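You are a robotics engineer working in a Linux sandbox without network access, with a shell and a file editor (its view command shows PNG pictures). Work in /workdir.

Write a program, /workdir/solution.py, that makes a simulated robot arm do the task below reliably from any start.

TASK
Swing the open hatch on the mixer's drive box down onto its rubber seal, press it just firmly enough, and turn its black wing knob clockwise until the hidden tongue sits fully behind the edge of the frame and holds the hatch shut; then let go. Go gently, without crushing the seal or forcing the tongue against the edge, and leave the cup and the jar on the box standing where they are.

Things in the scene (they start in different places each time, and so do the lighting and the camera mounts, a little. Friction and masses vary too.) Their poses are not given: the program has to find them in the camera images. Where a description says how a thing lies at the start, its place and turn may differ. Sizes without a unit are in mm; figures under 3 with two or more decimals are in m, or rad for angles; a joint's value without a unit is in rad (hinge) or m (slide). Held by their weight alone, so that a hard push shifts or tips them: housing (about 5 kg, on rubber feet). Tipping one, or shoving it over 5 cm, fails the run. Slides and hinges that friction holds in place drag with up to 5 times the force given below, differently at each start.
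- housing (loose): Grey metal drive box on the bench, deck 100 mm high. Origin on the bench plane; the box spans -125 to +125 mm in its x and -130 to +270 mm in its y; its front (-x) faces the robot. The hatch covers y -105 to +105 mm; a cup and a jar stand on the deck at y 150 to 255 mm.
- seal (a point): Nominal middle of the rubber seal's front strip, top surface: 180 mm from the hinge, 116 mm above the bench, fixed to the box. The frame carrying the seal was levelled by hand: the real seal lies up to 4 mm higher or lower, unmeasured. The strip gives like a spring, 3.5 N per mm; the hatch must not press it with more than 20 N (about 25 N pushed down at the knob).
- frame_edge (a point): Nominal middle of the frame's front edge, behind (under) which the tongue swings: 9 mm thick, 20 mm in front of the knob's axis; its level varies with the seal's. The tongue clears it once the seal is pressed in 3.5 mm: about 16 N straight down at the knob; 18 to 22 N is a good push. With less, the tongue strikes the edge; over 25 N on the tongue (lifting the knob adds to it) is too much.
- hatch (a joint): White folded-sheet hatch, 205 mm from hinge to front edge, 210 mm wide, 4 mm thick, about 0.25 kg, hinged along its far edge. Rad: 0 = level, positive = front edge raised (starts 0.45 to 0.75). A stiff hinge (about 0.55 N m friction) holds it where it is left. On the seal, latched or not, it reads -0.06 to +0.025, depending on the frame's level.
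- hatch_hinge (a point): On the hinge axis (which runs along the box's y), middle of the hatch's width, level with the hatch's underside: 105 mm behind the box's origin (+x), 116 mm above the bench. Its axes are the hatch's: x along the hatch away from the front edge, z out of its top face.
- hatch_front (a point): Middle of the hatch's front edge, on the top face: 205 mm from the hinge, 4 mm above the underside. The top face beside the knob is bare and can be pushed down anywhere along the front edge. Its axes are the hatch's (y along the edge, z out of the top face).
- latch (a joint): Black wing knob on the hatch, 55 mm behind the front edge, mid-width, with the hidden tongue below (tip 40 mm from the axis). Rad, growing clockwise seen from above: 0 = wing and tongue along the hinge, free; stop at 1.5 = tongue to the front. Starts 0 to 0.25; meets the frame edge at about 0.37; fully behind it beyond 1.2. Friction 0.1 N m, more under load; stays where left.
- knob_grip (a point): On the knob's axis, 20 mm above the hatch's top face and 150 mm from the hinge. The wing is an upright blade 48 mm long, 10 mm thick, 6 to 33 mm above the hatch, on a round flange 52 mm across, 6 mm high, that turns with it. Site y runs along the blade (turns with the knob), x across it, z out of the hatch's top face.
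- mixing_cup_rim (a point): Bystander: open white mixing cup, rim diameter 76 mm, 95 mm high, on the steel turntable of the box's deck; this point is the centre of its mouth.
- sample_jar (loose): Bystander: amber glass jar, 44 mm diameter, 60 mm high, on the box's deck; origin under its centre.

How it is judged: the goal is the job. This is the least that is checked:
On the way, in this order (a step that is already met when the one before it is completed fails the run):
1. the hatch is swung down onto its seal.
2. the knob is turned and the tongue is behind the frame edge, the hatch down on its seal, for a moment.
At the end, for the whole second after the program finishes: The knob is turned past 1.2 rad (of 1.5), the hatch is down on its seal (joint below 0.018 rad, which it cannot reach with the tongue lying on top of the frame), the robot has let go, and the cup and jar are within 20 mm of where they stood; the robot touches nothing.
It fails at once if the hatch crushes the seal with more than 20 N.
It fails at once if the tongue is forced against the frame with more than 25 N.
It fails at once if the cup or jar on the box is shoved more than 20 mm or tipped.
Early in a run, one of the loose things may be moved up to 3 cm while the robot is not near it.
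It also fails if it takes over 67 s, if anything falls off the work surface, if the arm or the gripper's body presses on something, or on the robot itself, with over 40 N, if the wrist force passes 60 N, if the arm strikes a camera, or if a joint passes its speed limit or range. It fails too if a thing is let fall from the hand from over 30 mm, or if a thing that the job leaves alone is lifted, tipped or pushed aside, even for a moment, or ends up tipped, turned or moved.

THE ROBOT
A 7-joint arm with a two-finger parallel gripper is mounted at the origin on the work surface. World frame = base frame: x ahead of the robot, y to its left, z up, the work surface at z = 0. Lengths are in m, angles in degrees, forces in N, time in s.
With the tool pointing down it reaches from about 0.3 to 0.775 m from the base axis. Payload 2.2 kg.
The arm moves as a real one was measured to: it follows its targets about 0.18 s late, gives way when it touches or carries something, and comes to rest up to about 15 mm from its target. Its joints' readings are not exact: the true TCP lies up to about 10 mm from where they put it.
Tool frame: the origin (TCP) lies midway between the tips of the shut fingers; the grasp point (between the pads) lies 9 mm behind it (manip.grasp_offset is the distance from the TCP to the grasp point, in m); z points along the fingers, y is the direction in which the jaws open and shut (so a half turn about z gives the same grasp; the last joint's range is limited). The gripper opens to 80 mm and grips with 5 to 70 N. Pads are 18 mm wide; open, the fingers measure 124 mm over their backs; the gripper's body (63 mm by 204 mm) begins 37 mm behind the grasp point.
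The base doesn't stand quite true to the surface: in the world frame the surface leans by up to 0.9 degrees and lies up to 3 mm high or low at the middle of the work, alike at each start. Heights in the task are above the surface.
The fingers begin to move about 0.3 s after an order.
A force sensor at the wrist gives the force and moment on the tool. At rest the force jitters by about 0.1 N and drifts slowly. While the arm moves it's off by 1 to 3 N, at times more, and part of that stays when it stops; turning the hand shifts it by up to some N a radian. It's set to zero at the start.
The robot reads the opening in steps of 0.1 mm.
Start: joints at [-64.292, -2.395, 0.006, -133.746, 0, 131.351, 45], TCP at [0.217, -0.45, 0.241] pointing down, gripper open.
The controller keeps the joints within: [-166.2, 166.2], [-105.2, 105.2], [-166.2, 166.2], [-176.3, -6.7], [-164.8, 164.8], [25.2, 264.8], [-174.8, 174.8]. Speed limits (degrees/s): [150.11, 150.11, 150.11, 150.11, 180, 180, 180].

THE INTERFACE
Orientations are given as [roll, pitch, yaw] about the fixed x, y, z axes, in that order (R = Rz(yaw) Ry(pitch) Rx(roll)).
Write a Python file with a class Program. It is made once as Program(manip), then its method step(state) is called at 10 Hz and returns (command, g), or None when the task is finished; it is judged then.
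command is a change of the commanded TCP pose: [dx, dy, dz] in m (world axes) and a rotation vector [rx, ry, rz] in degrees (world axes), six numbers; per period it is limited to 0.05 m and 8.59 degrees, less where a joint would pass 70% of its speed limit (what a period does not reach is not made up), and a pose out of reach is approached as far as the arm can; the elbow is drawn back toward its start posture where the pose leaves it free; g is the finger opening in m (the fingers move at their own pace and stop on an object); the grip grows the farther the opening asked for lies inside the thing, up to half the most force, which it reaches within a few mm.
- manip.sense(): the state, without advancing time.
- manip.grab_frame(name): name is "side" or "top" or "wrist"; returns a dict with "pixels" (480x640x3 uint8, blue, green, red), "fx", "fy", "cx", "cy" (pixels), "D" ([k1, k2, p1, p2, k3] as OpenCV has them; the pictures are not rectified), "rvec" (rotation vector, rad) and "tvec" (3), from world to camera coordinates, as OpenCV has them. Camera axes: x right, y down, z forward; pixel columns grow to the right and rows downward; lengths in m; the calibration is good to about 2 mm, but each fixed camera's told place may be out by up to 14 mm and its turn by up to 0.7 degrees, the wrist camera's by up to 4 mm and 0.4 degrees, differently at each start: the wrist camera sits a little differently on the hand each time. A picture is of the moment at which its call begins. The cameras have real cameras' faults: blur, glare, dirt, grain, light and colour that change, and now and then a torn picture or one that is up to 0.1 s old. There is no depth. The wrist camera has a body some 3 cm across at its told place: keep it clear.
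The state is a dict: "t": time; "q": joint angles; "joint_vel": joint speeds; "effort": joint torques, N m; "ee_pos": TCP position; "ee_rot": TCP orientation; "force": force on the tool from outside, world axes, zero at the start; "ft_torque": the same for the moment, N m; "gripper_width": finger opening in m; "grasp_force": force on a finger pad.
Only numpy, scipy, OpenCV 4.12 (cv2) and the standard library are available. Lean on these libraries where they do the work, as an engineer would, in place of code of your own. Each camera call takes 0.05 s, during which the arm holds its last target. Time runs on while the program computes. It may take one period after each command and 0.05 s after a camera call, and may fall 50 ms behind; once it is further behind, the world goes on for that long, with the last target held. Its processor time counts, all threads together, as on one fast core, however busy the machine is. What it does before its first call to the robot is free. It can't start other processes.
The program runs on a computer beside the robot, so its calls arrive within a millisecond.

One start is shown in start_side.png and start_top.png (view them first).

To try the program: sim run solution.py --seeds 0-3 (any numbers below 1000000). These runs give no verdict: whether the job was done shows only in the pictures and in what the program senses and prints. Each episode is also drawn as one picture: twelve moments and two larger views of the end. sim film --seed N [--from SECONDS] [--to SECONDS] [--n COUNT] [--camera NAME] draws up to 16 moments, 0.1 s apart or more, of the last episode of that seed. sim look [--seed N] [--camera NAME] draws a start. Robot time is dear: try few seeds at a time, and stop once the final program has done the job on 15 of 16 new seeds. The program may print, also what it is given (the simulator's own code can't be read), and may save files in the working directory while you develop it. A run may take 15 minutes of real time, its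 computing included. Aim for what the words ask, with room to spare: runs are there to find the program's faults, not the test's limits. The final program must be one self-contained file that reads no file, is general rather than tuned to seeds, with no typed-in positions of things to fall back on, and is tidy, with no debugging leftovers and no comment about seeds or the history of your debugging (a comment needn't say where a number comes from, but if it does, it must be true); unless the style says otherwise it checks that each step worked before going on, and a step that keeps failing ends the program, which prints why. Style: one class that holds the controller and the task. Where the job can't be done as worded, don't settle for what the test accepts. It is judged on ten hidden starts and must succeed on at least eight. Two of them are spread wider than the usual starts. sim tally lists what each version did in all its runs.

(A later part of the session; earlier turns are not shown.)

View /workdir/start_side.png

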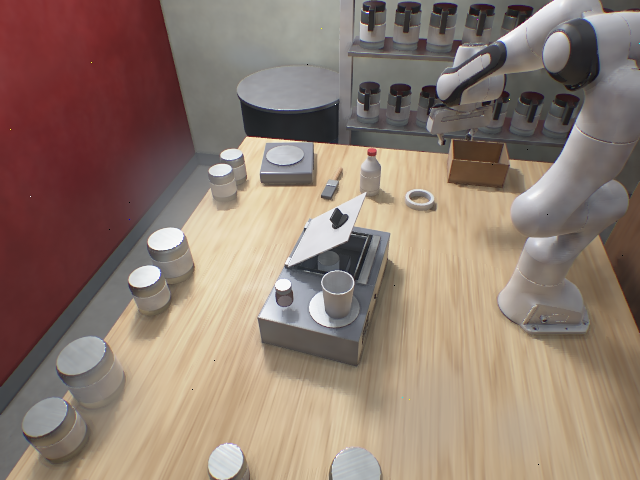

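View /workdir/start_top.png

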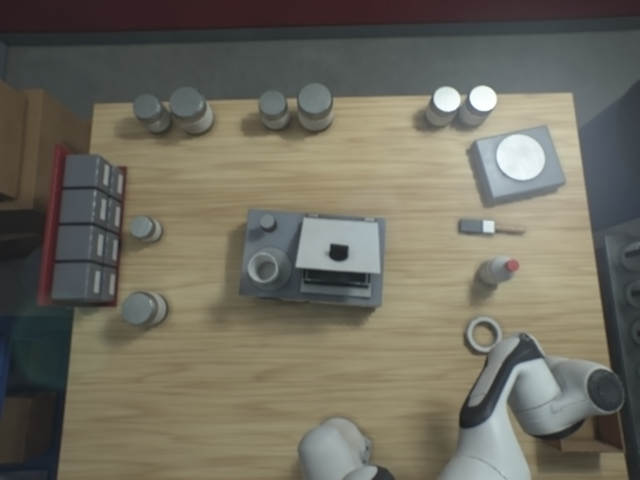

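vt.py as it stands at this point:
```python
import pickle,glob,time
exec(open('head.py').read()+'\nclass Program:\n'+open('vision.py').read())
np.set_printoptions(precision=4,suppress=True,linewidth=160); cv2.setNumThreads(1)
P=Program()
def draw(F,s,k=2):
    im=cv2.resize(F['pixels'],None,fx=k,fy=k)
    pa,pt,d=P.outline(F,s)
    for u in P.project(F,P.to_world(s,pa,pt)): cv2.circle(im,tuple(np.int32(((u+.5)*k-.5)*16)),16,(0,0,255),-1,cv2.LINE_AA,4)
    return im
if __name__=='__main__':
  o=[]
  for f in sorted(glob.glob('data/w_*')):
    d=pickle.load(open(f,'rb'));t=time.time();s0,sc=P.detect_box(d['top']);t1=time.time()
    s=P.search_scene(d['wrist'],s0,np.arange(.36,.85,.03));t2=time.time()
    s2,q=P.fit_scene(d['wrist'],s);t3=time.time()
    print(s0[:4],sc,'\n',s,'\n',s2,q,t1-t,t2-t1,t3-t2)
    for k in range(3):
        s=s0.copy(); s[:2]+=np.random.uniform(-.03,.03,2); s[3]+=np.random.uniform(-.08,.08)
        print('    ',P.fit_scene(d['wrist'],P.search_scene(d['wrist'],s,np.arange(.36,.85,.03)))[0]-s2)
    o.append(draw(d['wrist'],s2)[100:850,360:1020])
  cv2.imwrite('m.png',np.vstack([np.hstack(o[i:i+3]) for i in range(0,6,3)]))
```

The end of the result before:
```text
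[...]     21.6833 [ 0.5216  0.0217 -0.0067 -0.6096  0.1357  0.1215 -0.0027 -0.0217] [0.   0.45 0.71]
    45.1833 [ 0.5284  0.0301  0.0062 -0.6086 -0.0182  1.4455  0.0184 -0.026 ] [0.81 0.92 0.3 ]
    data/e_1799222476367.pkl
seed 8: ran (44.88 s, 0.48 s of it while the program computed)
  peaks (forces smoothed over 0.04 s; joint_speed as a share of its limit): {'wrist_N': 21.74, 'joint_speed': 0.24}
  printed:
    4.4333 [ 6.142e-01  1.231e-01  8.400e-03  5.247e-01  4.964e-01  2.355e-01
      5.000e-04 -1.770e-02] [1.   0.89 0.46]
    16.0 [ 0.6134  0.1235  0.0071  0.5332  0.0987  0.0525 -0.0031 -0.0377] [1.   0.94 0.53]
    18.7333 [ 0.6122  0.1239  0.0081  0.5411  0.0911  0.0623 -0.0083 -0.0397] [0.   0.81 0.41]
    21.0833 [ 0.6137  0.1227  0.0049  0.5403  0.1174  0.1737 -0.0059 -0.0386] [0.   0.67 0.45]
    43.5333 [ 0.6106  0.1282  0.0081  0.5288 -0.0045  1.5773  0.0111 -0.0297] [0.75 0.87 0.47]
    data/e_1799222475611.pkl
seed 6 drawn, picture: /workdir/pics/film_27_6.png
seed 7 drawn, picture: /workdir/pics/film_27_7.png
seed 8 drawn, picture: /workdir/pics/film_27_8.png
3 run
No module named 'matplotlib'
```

```bash
cd /workdir; cat > dump.py <<'E'
import pickle,sys,numpy as np
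from scipy.spatial.transform import Rotation as Ro
np.set_printoptions(precision=2,suppress=True,linewidth=200,sign=' ',floatmode='fixed')
d=pickle.load(open(sys.argv[1],'rb')); s=d['info']['s']; B=Ro.from_euler('z',s[3]).inv(); k=int(sys.argv[2]); tags=sys.argv[3:]
f=lambda v,n=1:' '.join('%6.*f'%(n,x) for x in v)
for l in d['log'][::k]:
    if tags and l['tag'] not in tags: continue
    R=Ro.from_euler('xyz',l['ee_rot'],degrees=True)
    print('%5.1f %-7s'%(l['t'],l['tag']),'p',f(B.apply(l['ee_pos']-s[:3])*1e3),'|c-p',f(B.apply(l['cp']-l['ee_pos'])*1e3),'|dr',f(B.apply((Ro.from_quat(l['cr'])*R.inv()).as_rotvec(degrees=True))),'|F',f(B.apply(l['force'])),'|M',f(B.apply(l['ft_torque']),2),'| %.1f %.1f %.0f'%(l['ee_rot'][2]-np.degrees(s[3]),l['gripper_width']*1e3,l['grasp_force']))
E
python3 dump.py data/e_1799222474782.pkl 2 above swing rest lift down grip press held turn held2 unload
python3 -c "
from vt import *
o=[]
for f in sorted(glob.glob('data/e_*')):
    d=pickle.load(open(f,'rb')); o.append(np.hstack([draw(F,s,1) for F,s,_ in d['pics'][1:]]))
cv2.imwrite('m.png',np.vstack(o))"
```

View /workdir/m.png

```text
  5.1 above   p  -55.4   50.2  377.9 |c-p    3.1   -6.8    0.9 |dr   -0.7    0.7    1.2 |F   -1.3   -1.7   -0.2 |M  -0.07   0.09  -0.08 | 91.2 80.0 0
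  5.3 above   p  -56.0   47.3  374.5 |c-p    4.6  -11.9   -7.8 |dr   -0.8    0.3    1.0 |F   -1.7   -1.1   -0.3 |M  -0.08   0.08  -0.07 | 91.1 73.8 0
  5.5 above   p  -55.5   38.7  364.7 |c-p    5.4  -15.2  -15.8 |dr   -1.0   -0.4    1.0 |F   -1.6   -1.1    1.2 |M  -0.05   0.11  -0.07 | 90.9 54.4 0
  5.7 above   p  -51.6   25.5  347.6 |c-p    3.0  -16.3  -20.3 |dr   -1.1   -0.4    0.9 |F   -1.6   -1.2    0.7 |M  -0.08   0.06  -0.08 | 90.6 34.4 0
  5.9 above   p  -49.0   11.2  324.7 |c-p    2.0  -17.5  -21.0 |dr   -1.2   -0.5    0.9 |F   -1.6   -0.9    0.7 |M  -0.10   0.06  -0.08 | 90.2 14.4 0
  6.1 above   p  -47.0   -3.5  300.7 |c-p    1.7  -18.5  -20.6 |dr   -1.1   -0.5    0.8 |F   -1.5   -1.4    0.4 |M  -0.10   0.07  -0.07 | 89.8 0.5 0
  6.3 above   p  -45.1  -18.0  277.3 |c-p    1.4  -18.3  -18.8 |dr   -1.1   -0.5    0.8 |F   -1.7   -1.1   -0.2 |M  -0.10   0.08  -0.08 | 89.5 0.4 0
  6.5 above   p  -43.8  -32.3  255.7 |c-p    1.3  -15.8  -15.1 |dr   -1.1   -0.5    0.9 |F   -1.9   -1.7   -0.3 |M  -0.11   0.09  -0.07 | 89.1 0.4 0
  6.7 above   p  -43.2  -43.7  237.7 |c-p    1.6  -12.4   -9.2 |dr   -1.0   -0.6    1.0 |F   -0.9   -1.1   -0.1 |M  -0.10   0.09  -0.08 | 88.8 0.4 0
  6.9 above   p  -43.2  -50.7  225.6 |c-p    1.9   -8.4   -1.6 |dr   -1.0   -0.6    1.1 |F   -1.4   -1.6    0.5 |M  -0.09   0.09  -0.06 | 88.6 0.4 0
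  7.1 above   p  -43.2  -52.9  221.4 |c-p    1.9   -6.2    2.7 |dr   -1.0   -0.6    1.1 |F   -1.6   -1.6   -0.1 |M  -0.10   0.08  -0.07 | 88.6 0.4 0
  7.3 above   p  -43.1  -52.9  221.5 |c-p    2.3   -7.7    3.3 |dr   -1.2   -0.8    1.4 |F   -1.5   -1.4    0.3 |M  -0.07   0.10  -0.09 | 88.6 0.4 0
  7.5 above   p  -42.3  -54.1  221.9 |c-p    2.3   -9.6    4.1 |dr   -1.5   -0.7    1.6 |F   -1.5   -1.7   -0.1 |M  -0.07   0.10  -0.09 | 88.9 0.4 0
  7.7 above   p  -41.9  -56.7  222.6 |c-p    2.4   -9.1    4.5 |dr   -1.5   -0.6    1.5 |F   -1.3   -1.6    0.3 |M  -0.06   0.10  -0.07 | 89.3 0.4 0
  7.9 above   p  -41.9  -58.6  222.9 |c-p    2.7   -8.1    4.8 |dr   -1.3   -0.5    1.4 |F   -1.4   -1.6    0.1 |M  -0.05   0.11  -0.07 | 89.6 0.4 0
  8.1 swing   p  -42.0  -59.3  223.0 |c-p    0.8   -7.6    2.1 |dr   -1.2   -0.5    1.2 |F   -1.6   -1.4    0.1 |M  -0.04   0.09  -0.08 | 89.8 0.4 0
  8.3 swing   p  -42.2  -60.3  223.0 |c-p   -2.9   -6.6   -3.8 |dr   -1.2   -0.5    1.2 |F   -1.6   -1.4    0.4 |M  -0.04   0.09  -0.10 | 89.8 0.4 0
  8.5 swing   p  -43.9  -61.4  219.2 |c-p   -4.8   -5.5   -6.1 |dr   -1.1   -0.4    1.2 |F   -1.6   -1.3    0.4 |M  -0.05   0.09  -0.07 | 89.8 0.4 0
  8.7 swing   p  -47.3  -61.6  212.2 |c-p   -4.9   -5.4   -5.3 |dr   -1.1   -0.5    1.2 |F   -1.3   -1.5    0.5 |M  -0.04   0.09  -0.07 | 89.8 0.4 0
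  8.9 swing   p  -50.7  -61.6  205.7 |c-p   -4.7   -5.3   -5.3 |dr   -1.1   -0.5    1.2 |F   -1.7   -1.5   -0.1 |M  -0.05   0.09  -0.05 | 89.8 0.4 0
  9.1 swing   p  -53.9  -61.6  199.6 |c-p   -4.4   -5.3   -5.6 |dr   -1.1   -0.5    1.2 |F   -1.5   -1.7    0.1 |M  -0.07   0.09  -0.07 | 89.8 0.4 0
  9.3 swing   p  -55.1  -61.7  196.9 |c-p   -5.9   -5.3   -9.5 |dr   -1.0   -0.4    1.2 |F   -1.9   -0.9    4.6 |M   0.16   0.36  -0.10 | 89.8 0.4 2
  9.5 swing   p  -57.0  -61.7  193.0 |c-p   -6.4   -5.4  -12.3 |dr   -0.9   -0.2    1.2 |F   -1.4   -1.2    4.6 |M   0.05   0.14  -0.09 | 89.8 0.4 2
  9.7 swing   p  -59.5  -61.7  187.5 |c-p   -6.0   -5.4  -13.6 |dr   -0.8   -0.0    1.2 |F   -1.7   -1.0    3.8 |M   0.03   0.12  -0.09 | 89.8 0.4 2
  9.9 swing   p  -62.2  -61.7  180.6 |c-p   -5.2   -5.4  -13.6 |dr   -0.8   -0.1    1.2 |F   -1.8   -0.9    4.2 |M   0.06   0.18  -0.08 | 89.8 0.4 2
 10.1 swing   p  -64.7  -61.8  173.4 |c-p   -4.3   -5.4  -13.3 |dr   -0.8   -0.1    1.2 |F   -1.6   -0.9    4.5 |M   0.04   0.26  -0.10 | 89.8 0.4 2
 10.3 swing   p  -66.8  -61.8  166.3 |c-p   -3.4   -5.5  -13.2 |dr   -0.8   -0.2    1.2 |F   -2.3   -1.2    3.8 |M   0.05   0.34  -0.09 | 89.8 0.4 2
 10.5 swing   p  -68.7  -61.8  159.2 |c-p   -2.6   -5.5  -13.1 |dr   -0.9   -0.3    1.2 |F   -2.0   -0.5    3.7 |M   0.07   0.37  -0.09 | 89.8 0.4 2
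 10.7 swing   p  -70.3  -61.8  151.9 |c-p   -1.5   -5.5  -10.9 |dr   -0.9   -0.4    1.2 |F   -2.8   -1.3    3.3 |M   0.09   0.45  -0.09 | 89.8 0.4 2
 10.9 swing   p  -71.3  -61.8  146.5 |c-p   -0.8   -5.6   -8.3 |dr   -0.9   -0.5    1.2 |F   -3.3   -1.1    3.9 |M   0.08   0.49  -0.09 | 89.8 0.4 2
 11.1 swing   p  -71.8  -61.8  143.9 |c-p   -0.5   -5.6   -8.5 |dr   -0.9   -0.5    1.2 |F   -3.1   -1.2    4.1 |M   0.08   0.50  -0.08 | 89.8 0.4 2
 11.3 swing   p  -72.1  -61.8  141.4 |c-p   -0.3   -5.6   -8.9 |dr   -0.9   -0.5    1.2 |F   -3.0   -0.9    3.9 |M   0.08   0.50  -0.09 | 89.8 0.4 2
 11.5 rest    p  -72.6  -61.8  138.5 |c-p    0.0   -5.6   -7.3 |dr   -1.0   -0.5    1.2 |F   -3.0   -1.0    4.1 |M   0.08   0.52  -0.10 | 89.8 0.4 2
 11.7 rest    p  -72.8  -61.8  136.7 |c-p    0.2   -5.6   -5.5 |dr   -1.0   -0.6    1.2 |F   -3.1   -0.9    3.7 |M   0.08   0.55  -0.08 | 89.8 0.4 2
 11.9 rest    p  -72.8  -61.8  136.6 |c-p    0.2   -5.6   -5.5 |dr   -1.0   -0.6    1.2 |F   -3.2   -1.2    3.8 |M   0.07   0.51  -0.08 | 89.8 0.4 2
 12.1 rest    p  -72.8  -61.8  136.6 |c-p    0.2   -5.6   -5.5 |dr   -1.0   -0.6    1.2 |F   -3.1   -1.0    3.8 |M   0.09   0.55  -0.06 | 89.8 0.4 2
 12.3 lift    p  -72.8  -61.8  136.6 |c-p    0.2   -5.6   -3.7 |dr   -1.0   -0.6    1.2 |F   -3.2   -0.9    3.8 |M   0.06   0.53  -0.06 | 89.8 0.4 2
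 12.5 lift    p  -72.8  -61.8  136.6 |c-p    0.2   -5.6    8.6 |dr   -1.0   -0.6    1.2 |F   -3.2   -1.1    3.7 |M   0.09   0.53  -0.09 | 89.8 0.4 2
 12.7 lift    p  -72.0  -62.2  139.1 |c-p   -0.5   -5.2   25.9 |dr   -0.9   -0.3    1.2 |F   -2.3   -1.7   -0.8 |M  -0.04   0.12  -0.08 | 89.8 0.4 0
 12.9 lift    p  -69.8  -63.3  154.9 |c-p   -2.7   -4.1   32.4 |dr   -0.6    0.2    1.2 |F   -1.3   -1.5    0.0 |M  -0.03   0.12  -0.08 | 89.8 0.4 0
 13.1 lift    p  -69.4  -63.5  179.5 |c-p   -3.1   -3.9   27.6 |dr   -0.5    0.4    1.2 |F    0.1   -1.1    0.1 |M  -0.02   0.14  -0.09 | 89.8 0.4 0
 13.3 lift    p  -69.8  -63.3  200.6 |c-p   -2.7   -4.1   18.8 |dr   -0.5    0.5    1.2 |F   -1.3   -2.7   -0.3 |M  -0.02   0.12  -0.07 | 89.8 0.4 0
 13.5 lift    p  -70.2  -63.1  212.0 |c-p   -1.8   -3.1    9.3 |dr   -0.5    0.5    1.1 |F   -1.5   -1.1   -0.1 |M  -0.04   0.13  -0.07 | 89.8 0.4 0
 13.7 lift    p  -70.4  -62.9  213.6 |c-p    2.4    4.8    8.9 |dr   -0.5    0.5    1.1 |F   -1.5   -2.1   -0.2 |M  -0.04   0.14  -0.09 | 89.8 0.4 0
 13.9 lift    p  -67.7  -57.4  213.5 |c-p    6.1   12.5   10.9 |dr   -0.6    0.5    0.5 |F   -1.7   -2.2   -0.7 |M  -0.07   0.15  -0.10 | 90.4 16.2 0
 14.1 lift    p  -61.0  -44.1  214.6 |c-p    6.5   14.0   12.0 |dr   -0.7    0.5   -0.5 |F   -2.0   -1.8    0.6 |M  -0.06   0.14  -0.09 | 91.5 36.2 0
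 14.3 lift    p  -53.2  -28.2  217.0 |c-p    5.2   11.4   11.6 |dr   -0.8    0.5   -0.8 |F   -1.8   -1.3    0.0 |M  -0.02   0.12  -0.08 | 91.8 56.2 0
 14.5 lift    p  -47.0  -14.9  219.1 |c-p    2.9    6.2   10.6 |dr   -1.0    0.6   -0.8 |F   -1.6   -1.9    0.2 |M  -0.02   0.12  -0.08 | 91.8 76.0 0
 14.7 lift    p  -43.5   -7.7  220.2 |c-p    0.0    0.2    9.7 |dr   -1.0    0.6   -0.8 |F   -1.3   -1.5    0.3 |M  -0.04   0.12  -0.07 | 91.8 80.0 0
 14.9 lift    p  -43.0   -6.8  220.4 |c-p   -0.4   -0.7    9.5 |dr   -1.0    0.6   -0.8 |F   -1.5   -1.7    0.1 |M  -0.06   0.11  -0.09 | 91.8 80.0 0
 15.1 lift    p  -43.5   -6.4  220.5 |c-p   -1.3    2.5   12.2 |dr   -0.9    1.0   -1.6 |F   -1.1   -1.5   -0.1 |M  -0.07   0.12  -0.07 | 91.5 80.0 0
 15.3 lift    p  -44.4   -3.5  222.7 |c-p   -1.3    2.6   12.6 |dr   -1.0    0.9   -1.5 |F   -1.6   -2.0   -0.1 |M  -0.05   0.13  -0.07 | 90.7 80.0 0
 15.5 lift    p  -44.9    0.1  225.7 |c-p   -1.4    0.4   10.8 |dr   -1.1    0.7   -1.2 |F   -1.6   -1.7   -0.1 |M  -0.03   0.11  -0.09 | 90.0 80.0 0
 15.7 lift    p  -45.3    1.6  227.2 |c-p   -1.3   -1.3    9.2 |dr   -1.1    0.6   -1.0 |F   -1.5   -1.3    0.1 |M  -0.04   0.09  -0.07 | 89.6 80.0 0
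 15.9 lift    p  -45.4    1.6  227.2 |c-p   -1.2   -1.3    9.1 |dr   -1.1    0.6   -0.9 |F   -1.5   -1.5   -0.2 |M  -0.05   0.10  -0.07 | 89.5 80.0 0
 18.9 down    p  -41.6    2.7  184.2 |c-p    4.3   -3.9    2.4 |dr   -1.2    0.7   -0.5 |F   -1.8   -1.5    0.3 |M  -0.03  -0.04  -0.08 | 79.6 40.0 0
 19.1 down    p  -41.8    2.7  183.6 |c-p    4.0   -4.0   -2.2 |dr   -1.3    0.6   -0.5 |F   -1.5   -1.6    0.7 |M  -0.04  -0.05  -0.08 | 79.6 40.0 0
 19.3 down    p  -42.9    2.8  179.4 |c-p    4.3   -4.2   -6.4 |dr   -1.4    0.2   -0.5 |F   -1.6   -1.4    0.3 |M  -0.04  -0.09  -0.07 | 79.6 40.0 0
 19.5 down    p  -43.8    2.6  171.8 |c-p    4.4   -4.2   -8.1 |dr   -1.5   -0.2   -0.5 |F   -1.9   -1.4    0.3 |M  -0.04  -0.05  -0.07 | 79.5 40.0 0
 19.7 down    p  -43.1    1.8  162.5 |c-p    3.0   -3.5   -7.2 |dr   -1.5   -0.3   -0.5 |F   -1.3   -1.3    1.1 |M  -0.05  -0.09  -0.08 | 79.5 40.0 0
 19.9 down    p  -42.5    1.2  154.2 |c-p    2.0   -3.0   -4.0 |dr   -1.6   -0.4   -0.5 |F   -1.7   -1.2   -0.1 |M  -0.04  -0.09  -0.07 | 79.6 40.0 0
 20.1 down    p  -42.3    0.8  149.2 |c-p    1.7   -2.7    0.2 |dr   -1.6   -0.4   -0.5 |F   -1.7   -1.4    0.2 |M  -0.06  -0.10  -0.05 | 79.6 40.0 0
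 20.3 down    p  -42.3    0.8  148.5 |c-p    1.7   -2.6    1.0 |dr   -1.6   -0.4   -0.5 |F   -1.7   -1.2    0.2 |M  -0.05  -0.08  -0.08 | 79.6 40.0 0
 20.5 down    p  -41.7    0.6  148.6 |c-p   -0.7   -1.6    0.3 |dr   -1.6   -0.9   -0.4 |F   -1.7   -1.1    0.4 |M  -0.06  -0.08  -0.07 | 79.6 40.0 0
 20.7 down    p  -41.0    0.5  147.1 |c-p   -3.6   -0.5    1.3 |dr   -1.6   -0.9   -0.4 |F   -1.8   -1.5    0.5 |M  -0.03  -0.07  -0.05 | 79.6 40.0 0
 20.9 down    p  -42.0    0.9  144.0 |c-p   -5.0    0.0    5.0 |dr   -1.5   -0.8   -0.3 |F   -1.7   -1.3    0.6 |M  -0.04  -0.07  -0.09 | 79.6 40.0 0
 21.1 down    p  -43.1    1.4  142.2 |c-p   -5.8    0.3    8.7 |dr   -1.5   -0.8   -0.3 |F   -1.5   -1.8    0.1 |M  -0.04  -0.05  -0.08 | 79.6 40.0 0
 21.4 grip    p  -44.3    1.9  144.0 |c-p   -4.5   -0.2    7.0 |dr   -1.4   -0.7   -0.3 |F   -1.5   -1.4    0.1 |M  -0.04  -0.05  -0.06 | 79.6 40.0 0
 21.6 grip    p  -44.7    2.1  144.7 |c-p   -4.1   -0.4    6.2 |dr   -1.4   -0.7   -0.3 |F   -1.7   -1.5    0.2 |M  -0.05  -0.04  -0.05 | 79.6 33.9 0
 21.8 grip    p  -44.9    2.1  144.6 |c-p   -3.9   -0.4    6.4 |dr   -1.4   -0.7   -0.3 |F  -10.3    0.2    6.0 |M   0.19   2.14  -0.16 | 79.6 14.4 5
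 22.0 grip    p  -47.1    2.4  144.5 |c-p   -1.7   -0.7    6.5 |dr   -1.4   -0.7   -0.3 |F   -2.5   -0.8    0.2 |M   0.03   0.17  -0.25 | 79.6 9.9 34
 22.2 grip    p  -47.1    2.4  144.5 |c-p   -1.7   -0.7    6.5 |dr   -1.4   -0.7   -0.3 |F   -2.5   -0.8    0.2 |M   0.03   0.20  -0.23 | 79.6 9.9 34
 22.4 grip    p  -47.1    2.4  144.5 |c-p   -1.7   -0.7    6.5 |dr   -1.4   -0.7   -0.3 |F   -2.3   -1.0    0.1 |M  -0.01   0.19  -0.23 | 79.6 9.9 34
 22.6 grip    p  -47.1    2.4  144.5 |c-p   -1.7   -0.7    6.5 |dr   -1.4   -0.7   -0.3 |F   -2.4   -0.9    0.2 |M  -0.00   0.19  -0.24 | 79.6 9.9 34
 22.8 press   p  -47.1    2.4  144.5 |c-p   -1.8   -0.7    6.1 |dr   -1.4   -0.9   -0.3 |F   -2.4   -0.9    0.2 |M   0.02   0.18  -0.25 | 79.6 9.9 34
 23.0 press   p  -47.1    2.4  144.5 |c-p   -1.9   -0.7    5.2 |dr   -1.4   -1.2   -0.3 |F   -2.8   -0.5    1.3 |M   0.05   0.31  -0.24 | 79.6 9.9 34
 23.2 press   p  -47.1    2.4  144.5 |c-p   -2.1   -0.7    4.3 |dr   -1.3   -1.3   -0.3 |F   -2.9   -0.7    1.7 |M   0.05   0.37  -0.23 | 79.6 9.9 34
 23.4 press   p  -47.1    2.4  144.5 |c-p   -2.3   -0.8    3.4 |dr   -1.2   -1.3   -0.3 |F   -2.8   -0.5    2.1 |M   0.04   0.45  -0.26 | 79.6 9.9 34
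 23.6 press   p  -47.1    2.4  144.5 |c-p   -2.4   -0.8    2.5 |dr   -1.1   -1.3   -0.3 |F   -2.6   -0.7    3.0 |M   0.05   0.53  -0.24 | 79.6 9.9 34
 23.8 press   p  -47.2    2.4  144.1 |c-p   -2.5   -0.8    2.0 |dr   -1.1   -1.4   -0.3 |F   -2.7   -0.7    2.9 |M   0.04   0.54  -0.25 | 79.6 9.9 34
 24.0 press   p  -47.4    2.4  143.1 |c-p   -2.4   -0.8    2.1 |dr   -1.0   -1.4   -0.3 |F   -2.6   -0.9    2.8 |M   0.07   0.56  -0.24 | 79.6 9.9 34
 24.2 press   p  -47.5    2.4  142.3 |c-p   -2.4   -0.8    2.0 |dr   -0.9   -1.4   -0.3 |F   -2.7   -0.9    3.1 |M   0.09   0.55  -0.25 | 79.6 9.9 34
 24.4 press   p  -47.7    2.4  141.5 |c-p   -2.4   -0.8    1.9 |dr   -0.8   -1.5   -0.3 |F   -2.5   -0.7    3.1 |M   0.09   0.57  -0.24 | 79.6 9.9 34
 24.6 press   p  -47.8    2.4  140.6 |c-p   -2.4   -0.9    1.9 |dr   -0.7   -1.5   -0.3 |F   -2.6   -0.9    3.3 |M   0.13   0.58  -0.28 | 79.6 9.9 34
 24.8 press   p  -48.0    2.4  139.8 |c-p   -2.4   -0.9    1.8 |dr   -0.6   -1.5   -0.3 |F   -3.1   -0.9    3.2 |M   0.16   0.58  -0.26 | 79.6 9.9 34
 25.0 press   p  -48.1    2.4  139.0 |c-p   -2.3   -0.9    1.8 |dr   -0.5   -1.5   -0.3 |F   -2.7   -1.1    3.3 |M   0.16   0.57  -0.25 | 79.6 9.9 34
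 25.2 press   p  -48.3    2.4  138.1 |c-p   -2.3   -0.9    1.7 |dr   -0.4   -1.6   -0.2 |F   -2.6   -0.5    3.4 |M   0.17   0.59  -0.25 | 79.6 9.9 34
 25.4 press   p  -48.4    2.5  137.2 |c-p   -2.3   -1.1    1.7 |dr   -0.3   -1.6   -0.3 |F   -2.8   -0.5    3.7 |M   0.31   0.59  -0.27 | 79.6 9.9 35
 25.6 press   p  -48.5    2.5  136.4 |c-p   -2.2   -1.1    1.7 |dr   -0.2   -1.6   -0.2 |F   -2.7   -0.8    3.6 |M   0.31   0.60  -0.26 | 79.6 9.9 35
 25.8 press   p  -48.7    2.6  135.4 |c-p   -2.2   -1.1    1.7 |dr   -0.2   -1.7   -0.2 |F   -2.8   -1.0    3.5 |M   0.38   0.61  -0.26 | 79.5 9.8 35
 26.0 press   p  -48.8    2.6  134.5 |c-p   -2.1   -1.2    1.7 |dr   -0.1   -1.7   -0.1 |F   -2.9   -1.1    3.5 |M   0.39   0.62  -0.23 | 79.4 9.8 35
 26.2 press   p  -48.9    2.6  133.6 |c-p   -2.1   -1.1    1.7 |dr   -0.1   -1.7   -0.0 |F   -3.0   -1.1    3.3 |M   0.39   0.61  -0.22 | 79.3 9.8 35
 26.4 press   p  -49.1    2.6  132.6 |c-p   -2.0   -1.2    1.8 |dr   -0.1   -1.7    0.1 |F   -3.0   -0.8    3.1 |M   0.42   0.61  -0.17 | 79.2 9.8 35
 26.6 press   p  -49.2    2.6  131.8 |c-p   -2.0   -1.2    1.8 |dr   -0.1   -1.7    0.2 |F   -3.0   -1.0    3.6 |M   0.45   0.63  -0.17 | 79.1 9.8 35
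 26.8 press   p  -49.3    2.6  130.8 |c-p   -2.0   -1.2    1.8 |dr   -0.0   -1.7    0.3 |F   -3.0   -0.7    3.8 |M   0.47   0.65  -0.13 | 79.0 9.8 35
 27.0 press   p  -49.4    2.6  130.4 |c-p   -2.0   -1.2    1.3 |dr    0.0   -1.7    0.4 |F   -3.1   -0.8    4.1 |M   0.47   0.73  -0.10 | 78.9 9.8 35
 27.2 press   p  -49.4    2.6  130.2 |c-p   -2.0   -1.2    0.6 |dr    0.0   -1.7    0.5 |F   -3.0   -0.8    4.8 |M   0.48   0.80  -0.08 | 78.9 9.8 35
 27.4 press   p  -49.4    2.6  130.0 |c-p   -2.0   -1.2   -0.1 |dr    0.1   -1.8    0.6 |F   -3.3   -0.8    5.2 |M   0.47   0.88  -0.07 | 78.8 9.8 35
 27.6 press   p  -49.4    2.6  129.8 |c-p   -2.0   -1.2   -0.8 |dr    0.1   -1.8    0.6 |F   -3.3   -0.5    5.5 |M   0.46   0.92  -0.06 | 78.7 9.8 35
 27.8 press   p  -49.4    2.5  129.6 |c-p   -2.1   -1.2   -1.5 |dr    0.1   -1.8    0.6 |F   -3.1   -0.6    6.3 |M   0.47   1.00  -0.07 | 78.7 9.9 35
 28.0 press   p  -49.5    2.5  129.4 |c-p   -2.1   -1.2   -2.2 |dr    0.1   -1.8    0.6 |F   -3.3   -0.4    6.6 |M   0.49   1.06  -0.07 | 78.7 9.9 36
 28.2 press   p  -49.5    2.5  129.3 |c-p   -2.1   -1.3   -3.0 |dr    0.1   -1.8    0.7 |F   -3.2   -0.2    7.3 |M   0.50   1.08  -0.08 | 78.7 9.9 36
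 28.4 press   p  -49.5    2.5  129.1 |c-p   -2.1   -1.3   -3.7 |dr    0.1   -1.7    0.7 |F   -2.9    0.1    7.7 |M   0.53   1.15  -0.10 | 78.7 9.9 36
 28.6 press   p  -49.5    2.5  128.9 |c-p   -2.1   -1.3   -4.5 |dr    0.1   -1.7    0.7 |F   -3.5    0.1    8.0 |M   0.54   1.18  -0.09 | 78.7 10.1 36
 28.8 press   p  -49.5    2.5  128.8 |c-p   -2.2   -1.3   -5.2 |dr    0.1   -1.7    0.7 |F   -3.5    0.1    8.5 |M   0.52   1.23  -0.09 | 78.7 10.1 36
 29.0 press   p  -49.5    2.5  128.7 |c-p   -2.2   -1.3   -6.0 |dr    0.1   -1.7    0.7 |F   -3.7    0.2    9.0 |M   0.51   1.33  -0.11 | 78.7 10.1 37
 29.2 press   p  -49.4    2.5  128.5 |c-p   -2.2   -1.3   -6.8 |dr    0.1   -1.7    0.7 |F   -3.7   -0.1    9.4 |M   0.52   1.37  -0.11 | 78.7 10.2 37
 29.4 press   p  -49.4    2.5  128.4 |c-p   -2.2   -1.3   -7.5 |dr    0.1   -1.6    0.7 |F   -4.2    0.2    9.7 |M   0.50   1.33  -0.09 | 78.7 10.2 37
 29.6 press   p  -49.3    2.5  128.3 |c-p   -2.3   -1.3   -8.4 |dr    0.1   -1.5    0.6 |F   -4.2    0.3   10.5 |M   0.52   1.39  -0.09 | 78.7 10.3 37
 29.8 press   p  -49.3    2.5  128.2 |c-p   -2.2   -1.3   -9.1 |dr    0.1   -1.5    0.6 |F   -4.5    0.3   10.9 |M   0.50   1.46  -0.09 | 78.7 10.3 37
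 30.0 press   p  -49.3    2.5  128.0 |c-p   -2.2   -1.3   -9.9 |dr    0.1   -1.5    0.6 |F   -4.4    0.7   11.6 |M   0.48   1.50  -0.10 | 78.8 10.5 38
 30.2 press   p  -49.3    2.5  127.9 |c-p   -2.2   -1.3  -10.7 |dr    0.1   -1.5    0.6 |F   -4.8    0.5   11.8 |M   0.48   1.57  -0.09 | 78.8 10.5 38
 30.4 press   p  -49.3    2.5  127.7 |c-p   -2.2   -1.4  -11.4 |dr    0.1   -1.5    0.6 |F   -4.9    0.3   12.6 |M   0.50   1.61  -0.10 | 78.8 10.5 38
 30.6 press   p  -49.2    2.4  127.6 |c-p   -2.2   -1.4  -12.2 |dr    0.1   -1.3    0.6 |F   -5.3    0.7   13.3 |M   0.50   1.57  -0.06 | 78.8 10.7 38
 30.8 press   p  -49.2    2.4  127.6 |c-p   -2.2   -1.4  -13.0 |dr    0.1   -1.3    0.6 |F   -5.3    0.5   13.3 |M   0.48   1.61  -0.07 | 78.8 10.7 38
 31.0 press   p  -49.2    2.4  127.4 |c-p   -2.2   -1.4  -13.8 |dr    0.1   -1.3    0.6 |F   -5.6    0.6   14.1 |M   0.50   1.65  -0.07 | 78.8 10.9 39
 31.2 press   p  -49.2    2.4  127.2 |c-p   -2.1   -1.4  -14.5 |dr    0.1   -1.3    0.6 |F   -5.6    0.8   14.6 |M   0.51   1.71  -0.06 | 78.9 10.9 39
 31.4 press   p  -49.2    2.4  127.1 |c-p   -2.1   -1.4  -15.3 |dr    0.1   -1.2    0.6 |F   -6.2    0.9   15.1 |M   0.51   1.76  -0.06 | 78.9 10.9 40
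 31.6 press   p  -49.2    2.4  127.0 |c-p   -2.0   -1.4  -16.0 |dr    0.1   -1.2    0.6 |F   -5.4    0.8   13.6 |M   0.49   1.60  -0.04 | 78.9 11.0 39
 31.8 press   p  -49.1    2.4  126.8 |c-p   -2.1   -1.4  -16.8 |dr    0.1   -1.1    0.6 |F   -6.8    1.1   15.9 |M   0.51   1.75  -0.05 | 78.9 11.2 39
 32.0 press   p  -49.1    2.4  126.8 |c-p   -2.0   -1.4  -17.7 |dr    0.1   -1.0    0.6 |F   -7.1    1.2   16.4 |M   0.52   1.80  -0.06 | 78.9 11.3 39
 32.2 press   p  -49.1    2.4  126.6 |c-p   -1.9   -1.4  -18.4 |dr    0.1   -1.0    0.5 |F   -7.2    1.2   17.2 |M   0.52   1.85  -0.05 | 78.9 11.3 40
 32.4 press   p  -49.1    2.4  126.5 |c-p   -1.8   -1.4  -19.1 |dr    0.1   -1.0    0.5 |F   -7.4    1.1   18.0 |M   0.53   1.91  -0.04 | 79.0 11.4 41
 32.6 press   p  -49.0    2.4  126.3 |c-p   -1.8   -1.4  -19.9 |dr    0.1   -1.0    0.5 |F   -7.7    1.4   18.3 |M   0.53   1.98  -0.03 | 79.0 11.4 41
 32.8 press   p  -49.0    2.4  126.1 |c-p   -1.7   -1.5  -20.6 |dr    0.1   -0.9    0.5 |F   -5.5    0.1   15.1 |M   0.27   1.52  -0.08 | 79.0 11.7 39
 33.0 press   p  -48.9    2.4  126.0 |c-p   -1.7   -1.5  -21.4 |dr    0.1   -0.8    0.5 |F   -8.1    1.6   19.2 |M   0.56   1.93  -0.02 | 79.0 11.7 40
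 33.2 press   p  -48.9    2.4  126.0 |c-p   -1.6   -1.5  -22.3 |dr    0.1   -0.8    0.5 |F   -8.6    1.5   19.8 |M   0.59   1.98  -0.03 | 79.0 11.8 41
 33.4 press   p  -48.9    2.4  125.8 |c-p   -1.5   -1.5  -23.0 |dr    0.1   -0.7    0.5 |F   -8.7    1.6   20.3 |M   0.59   2.01  -0.01 | 79.1 11.8 41
 33.6 held    p  -48.9    2.4  125.7 |c-p   -1.5   -1.5  -22.9 |dr    0.1   -0.5    0.5 |F   -8.7    1.8   20.5 |M   0.57   2.02  -0.01 | 79.1 12.0 42
 33.8 held    p  -48.9    2.4  125.7 |c-p   -1.5   -1.5  -22.9 |dr    0.1   -0.4    0.5 |F   -8.5    1.8   20.5 |M   0.55   2.02  -0.02 | 79.1 12.0 42
 34.0 held    p  -48.9    2.4  125.7 |c-p   -1.5   -1.5  -22.9 |dr    0.1   -0.4    0.5 |F   -8.4    1.6   20.2 |M   0.56   2.01  -0.00 | 79.1 12.0 42
 34.2 held    p  -48.9    2.4  125.7 |c-p   -1.5   -1.5  -22.9 |dr    0.1   -0.4    0.5 |F   -8.5    1.6   20.3 |M   0.55   2.02  -0.03 | 79.1 12.0 42
 34.4 held    p  -48.9    2.4  125.7 |c-p   -1.5   -1.5  -22.9 |dr    0.1   -0.4    0.5 |F   -8.4    1.6   20.3 |M   0.55   2.00  -0.02 | 79.1 12.0 42
 34.6 turn    p  -48.9    2.3  125.7 |c-p   -1.5   -1.4  -22.9 |dr    0.8   -0.5   -2.6 |F   -8.0    2.5   20.3 |M   0.66   1.92   0.10 | 78.8 12.0 42
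 34.8 turn    p  -49.0    2.2  125.7 |c-p   -1.4   -1.3  -22.9 |dr    1.0   -0.5   -4.7 |F   -7.6    3.0   19.6 |M   0.71   1.84   0.28 | 77.6 12.0 42
 35.0 turn    p  -49.0    2.2  125.7 |c-p   -1.4   -1.3  -22.9 |dr    1.0   -0.4   -5.2 |F   -8.2    2.4   19.7 |M   0.47   2.01   0.24 | 74.7 12.0 42
 35.2 turn    p  -48.9    2.3  125.6 |c-p   -1.5   -1.5  -22.8 |dr    1.0   -0.2   -5.2 |F   -7.3    2.3   18.2 |M   0.40   1.73   0.22 | 71.4 12.1 39
 35.4 turn    p  -48.9    2.3  125.5 |c-p   -1.5   -1.5  -22.7 |dr    0.9   -0.2   -5.2 |F   -8.4    2.2   19.8 |M   0.40   1.90   0.26 | 68.1 12.1 39
 35.6 turn    p  -48.9    2.3  125.5 |c-p   -1.5   -1.4  -22.7 |dr    0.9   -0.1   -5.3 |F   -7.3    2.9   18.8 |M   0.64   1.77   0.29 | 64.8 12.1 39
 35.8 turn    p  -48.8    2.4  125.5 |c-p   -1.6   -1.5  -22.7 |dr    0.9   -0.0   -5.2 |F   -7.2    1.9   17.4 |M   0.43   1.58   0.21 | 61.4 12.1 36
 36.0 turn    p  -48.9    2.3  125.5 |c-p   -1.5   -1.5  -22.7 |dr    0.9    0.0   -5.2 |F   -7.7    2.2   18.0 |M   0.48   1.63   0.22 | 58.0 12.1 36
 36.2 turn    p  -48.8    2.4  125.4 |c-p   -1.5   -1.5  -22.6 |dr    0.8    0.1   -5.1 |F   -6.7    1.7   16.6 |M   0.49   1.38   0.22 | 54.6 12.1 35
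 36.4 turn    p  -48.9    2.4  125.4 |c-p   -1.5   -1.5  -22.6 |dr    0.8    0.1   -5.1 |F   -6.3    1.5   15.8 |M   0.46   1.38   0.23 | 51.2 12.0 35
 36.6 turn    p  -48.9    2.4  125.4 |c-p   -1.5   -1.5  -22.6 |dr    0.8    0.1   -5.1 |F   -5.8    1.4   14.9 |M   0.44   1.26   0.21 | 47.8 11.8 35
 36.8 turn    p  -48.9    2.4  125.4 |c-p   -1.5   -1.6  -22.5 |dr    0.8    0.2   -5.1 |F   -5.1    1.4   14.3 |M   0.45   1.15   0.22 | 44.4 11.7 34
 37.0 turn    p  -48.9    2.5  125.3 |c-p   -1.5   -1.6  -22.5 |dr    0.8    0.2   -5.1 |F   -5.4    1.7   13.9 |M   0.49   1.11   0.20 | 40.9 11.6 34
 37.2 turn    p  -48.9    2.5  125.2 |c-p   -1.5   -1.6  -22.4 |dr    0.8    0.2   -5.0 |F   -5.1    1.2   13.8 |M   0.46   1.11   0.16 | 37.5 11.4 35
 37.4 turn    p  -48.9    2.5  125.2 |c-p   -1.5   -1.6  -22.4 |dr    0.7    0.2   -5.0 |F   -4.8    1.1   13.8 |M   0.57   1.06   0.21 | 34.0 11.3 35
 37.6 turn    p  -48.9    2.5  125.1 |c-p   -1.5   -1.7  -22.3 |dr    0.7    0.3   -5.0 |F   -5.3    1.7   13.9 |M   0.61   1.08   0.21 | 30.6 11.2 34
 37.8 turn    p  -48.9    2.6  125.1 |c-p   -1.5   -1.7  -22.3 |dr    0.7    0.3   -5.0 |F   -4.9    1.2   13.5 |M   0.60   1.05   0.21 | 27.1 11.0 34
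 38.0 turn    p  -48.9    2.6  125.1 |c-p   -1.5   -1.7  -22.3 |dr    0.7    0.3   -5.0 |F   -5.1    1.7   14.2 |M   0.62   1.01   0.22 | 23.6 10.9 34
 38.2 turn    p  -48.9    2.6  125.0 |c-p   -1.5   -1.7  -22.2 |dr    0.7    0.3   -5.0 |F   -4.8    1.6   13.5 |M   0.66   0.95   0.21 | 20.1 10.7 34
 38.4 turn    p  -48.8    2.6  125.0 |c-p   -1.5   -1.8  -22.2 |dr    0.7    0.3   -5.0 |F   -5.3    1.3   13.8 |M   0.64   0.92   0.22 | 16.5 10.6 34
 38.6 turn    p  -48.8    2.7  125.0 |c-p   -1.6   -1.8  -22.1 |dr    0.7    0.3   -5.0 |F   -5.1    1.7   13.7 |M   0.66   0.91   0.22 | 13.0 10.5 34
 38.8 turn    p  -48.8    2.7  124.9 |c-p   -1.6   -1.8  -22.1 |dr    0.7    0.4   -4.9 |F   -4.6    1.7   13.9 |M   0.72   0.88   0.23 | 9.5 10.3 35
 39.0 turn    p  -48.8    2.7  124.9 |c-p   -1.6   -1.8  -22.1 |dr    0.7    0.4   -4.9 |F   -5.3    2.2   13.3 |M   0.72   0.89   0.23 | 5.9 10.2 35
 39.2 turn    p  -48.8    2.7  124.8 |c-p   -1.6   -1.8  -22.0 |dr    0.7    0.4   -5.0 |F   -5.5    2.3   13.8 |M   0.62   0.95   0.39 | 2.5 10.1 35
 39.4 turn    p  -48.8    2.6  124.8 |c-p   -1.6   -1.7  -22.0 |dr    1.0    0.3   -5.8 |F   -4.9    1.7   13.4 |M   0.38   0.98   0.73 | -0.2 10.3 36
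 39.6 held2   p  -48.9    2.6  124.7 |c-p   -1.5   -1.7  -21.9 |dr    0.7    0.4   -4.7 |F   -5.4    1.6   13.9 |M   0.37   1.06   0.84 | -3.2 10.9 37
 39.8 held2   p  -48.9    2.6  124.7 |c-p   -1.5   -1.7  -21.9 |dr    0.5    0.4   -3.7 |F   -5.9    1.4   14.0 |M   0.31   1.10   0.94 | -4.2 11.2 39
 40.0 held2   p  -48.9    2.6  124.7 |c-p   -1.5   -1.7  -21.9 |dr    0.4    0.4   -3.5 |F   -5.7    1.5   14.2 |M   0.33   1.09   0.96 | -4.5 11.2 39
 40.2 unload  p  -48.9    2.6  124.7 |c-p   -1.5   -1.7  -21.2 |dr    0.4    0.4   -3.3 |F   -6.0    1.7   14.4 |M   0.33   1.13   0.98 | -4.6 11.2 39
 40.4 unload  p  -48.9    2.6  124.7 |c-p   -1.8   -1.5  -16.4 |dr    0.0    0.2   -2.7 |F   -7.0    1.8   14.4 |M   0.38   1.28   0.98 | -4.6 11.2 39
 40.6 unload  p  -48.8    2.6  124.8 |c-p   -2.3   -1.3   -9.3 |dr   -0.2   -0.2   -2.3 |F   -6.8    1.8   12.9 |M   0.46   1.33   0.91 | -4.0 11.2 38
 40.8 unload  p  -48.7    2.6  125.3 |c-p   -2.8   -1.0   -2.6 |dr   -0.3   -0.5   -2.1 |F   -4.8    1.0    8.6 |M   0.41   1.12   0.83 | -3.3 11.0 37
 41.0 unload  p  -48.6    2.6  126.1 |c-p   -3.2   -0.9    1.4 |dr   -0.3   -0.7   -2.1 |F   -3.3    0.6    5.2 |M   0.35   0.96   0.75 | -2.6 10.9 37
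 41.2 unload  p  -48.6    2.6  126.4 |c-p   -3.3   -0.9    1.8 |dr   -0.1   -0.8   -2.4 |F   -2.6    0.5    3.8 |M   0.36   0.88   0.70 | -2.2 10.9 36
 41.4 unload  p  -48.6    2.6  126.4 |c-p   -3.3   -0.9    1.8 |dr   -0.1   -0.8   -2.4 |F   -2.8    0.6    3.8 |M   0.33   0.88   0.70 | -2.1 10.7 36
 41.6 unload  p  -49.5    2.0  125.8 |c-p   -2.4   -0.3    2.5 |dr   -0.3   -0.5   -1.1 |F   -1.4    0.3   -0.1 |M   0.10   0.44  -0.04 | -3.5 26.5 0
 41.8 unload  p  -50.2    1.6  125.3 |c-p   -1.6    0.1    3.0 |dr   -0.4   -0.5   -0.8 |F   -1.2    0.1   -0.1 |M   0.11   0.44  -0.04 | -3.8 39.6 0
```

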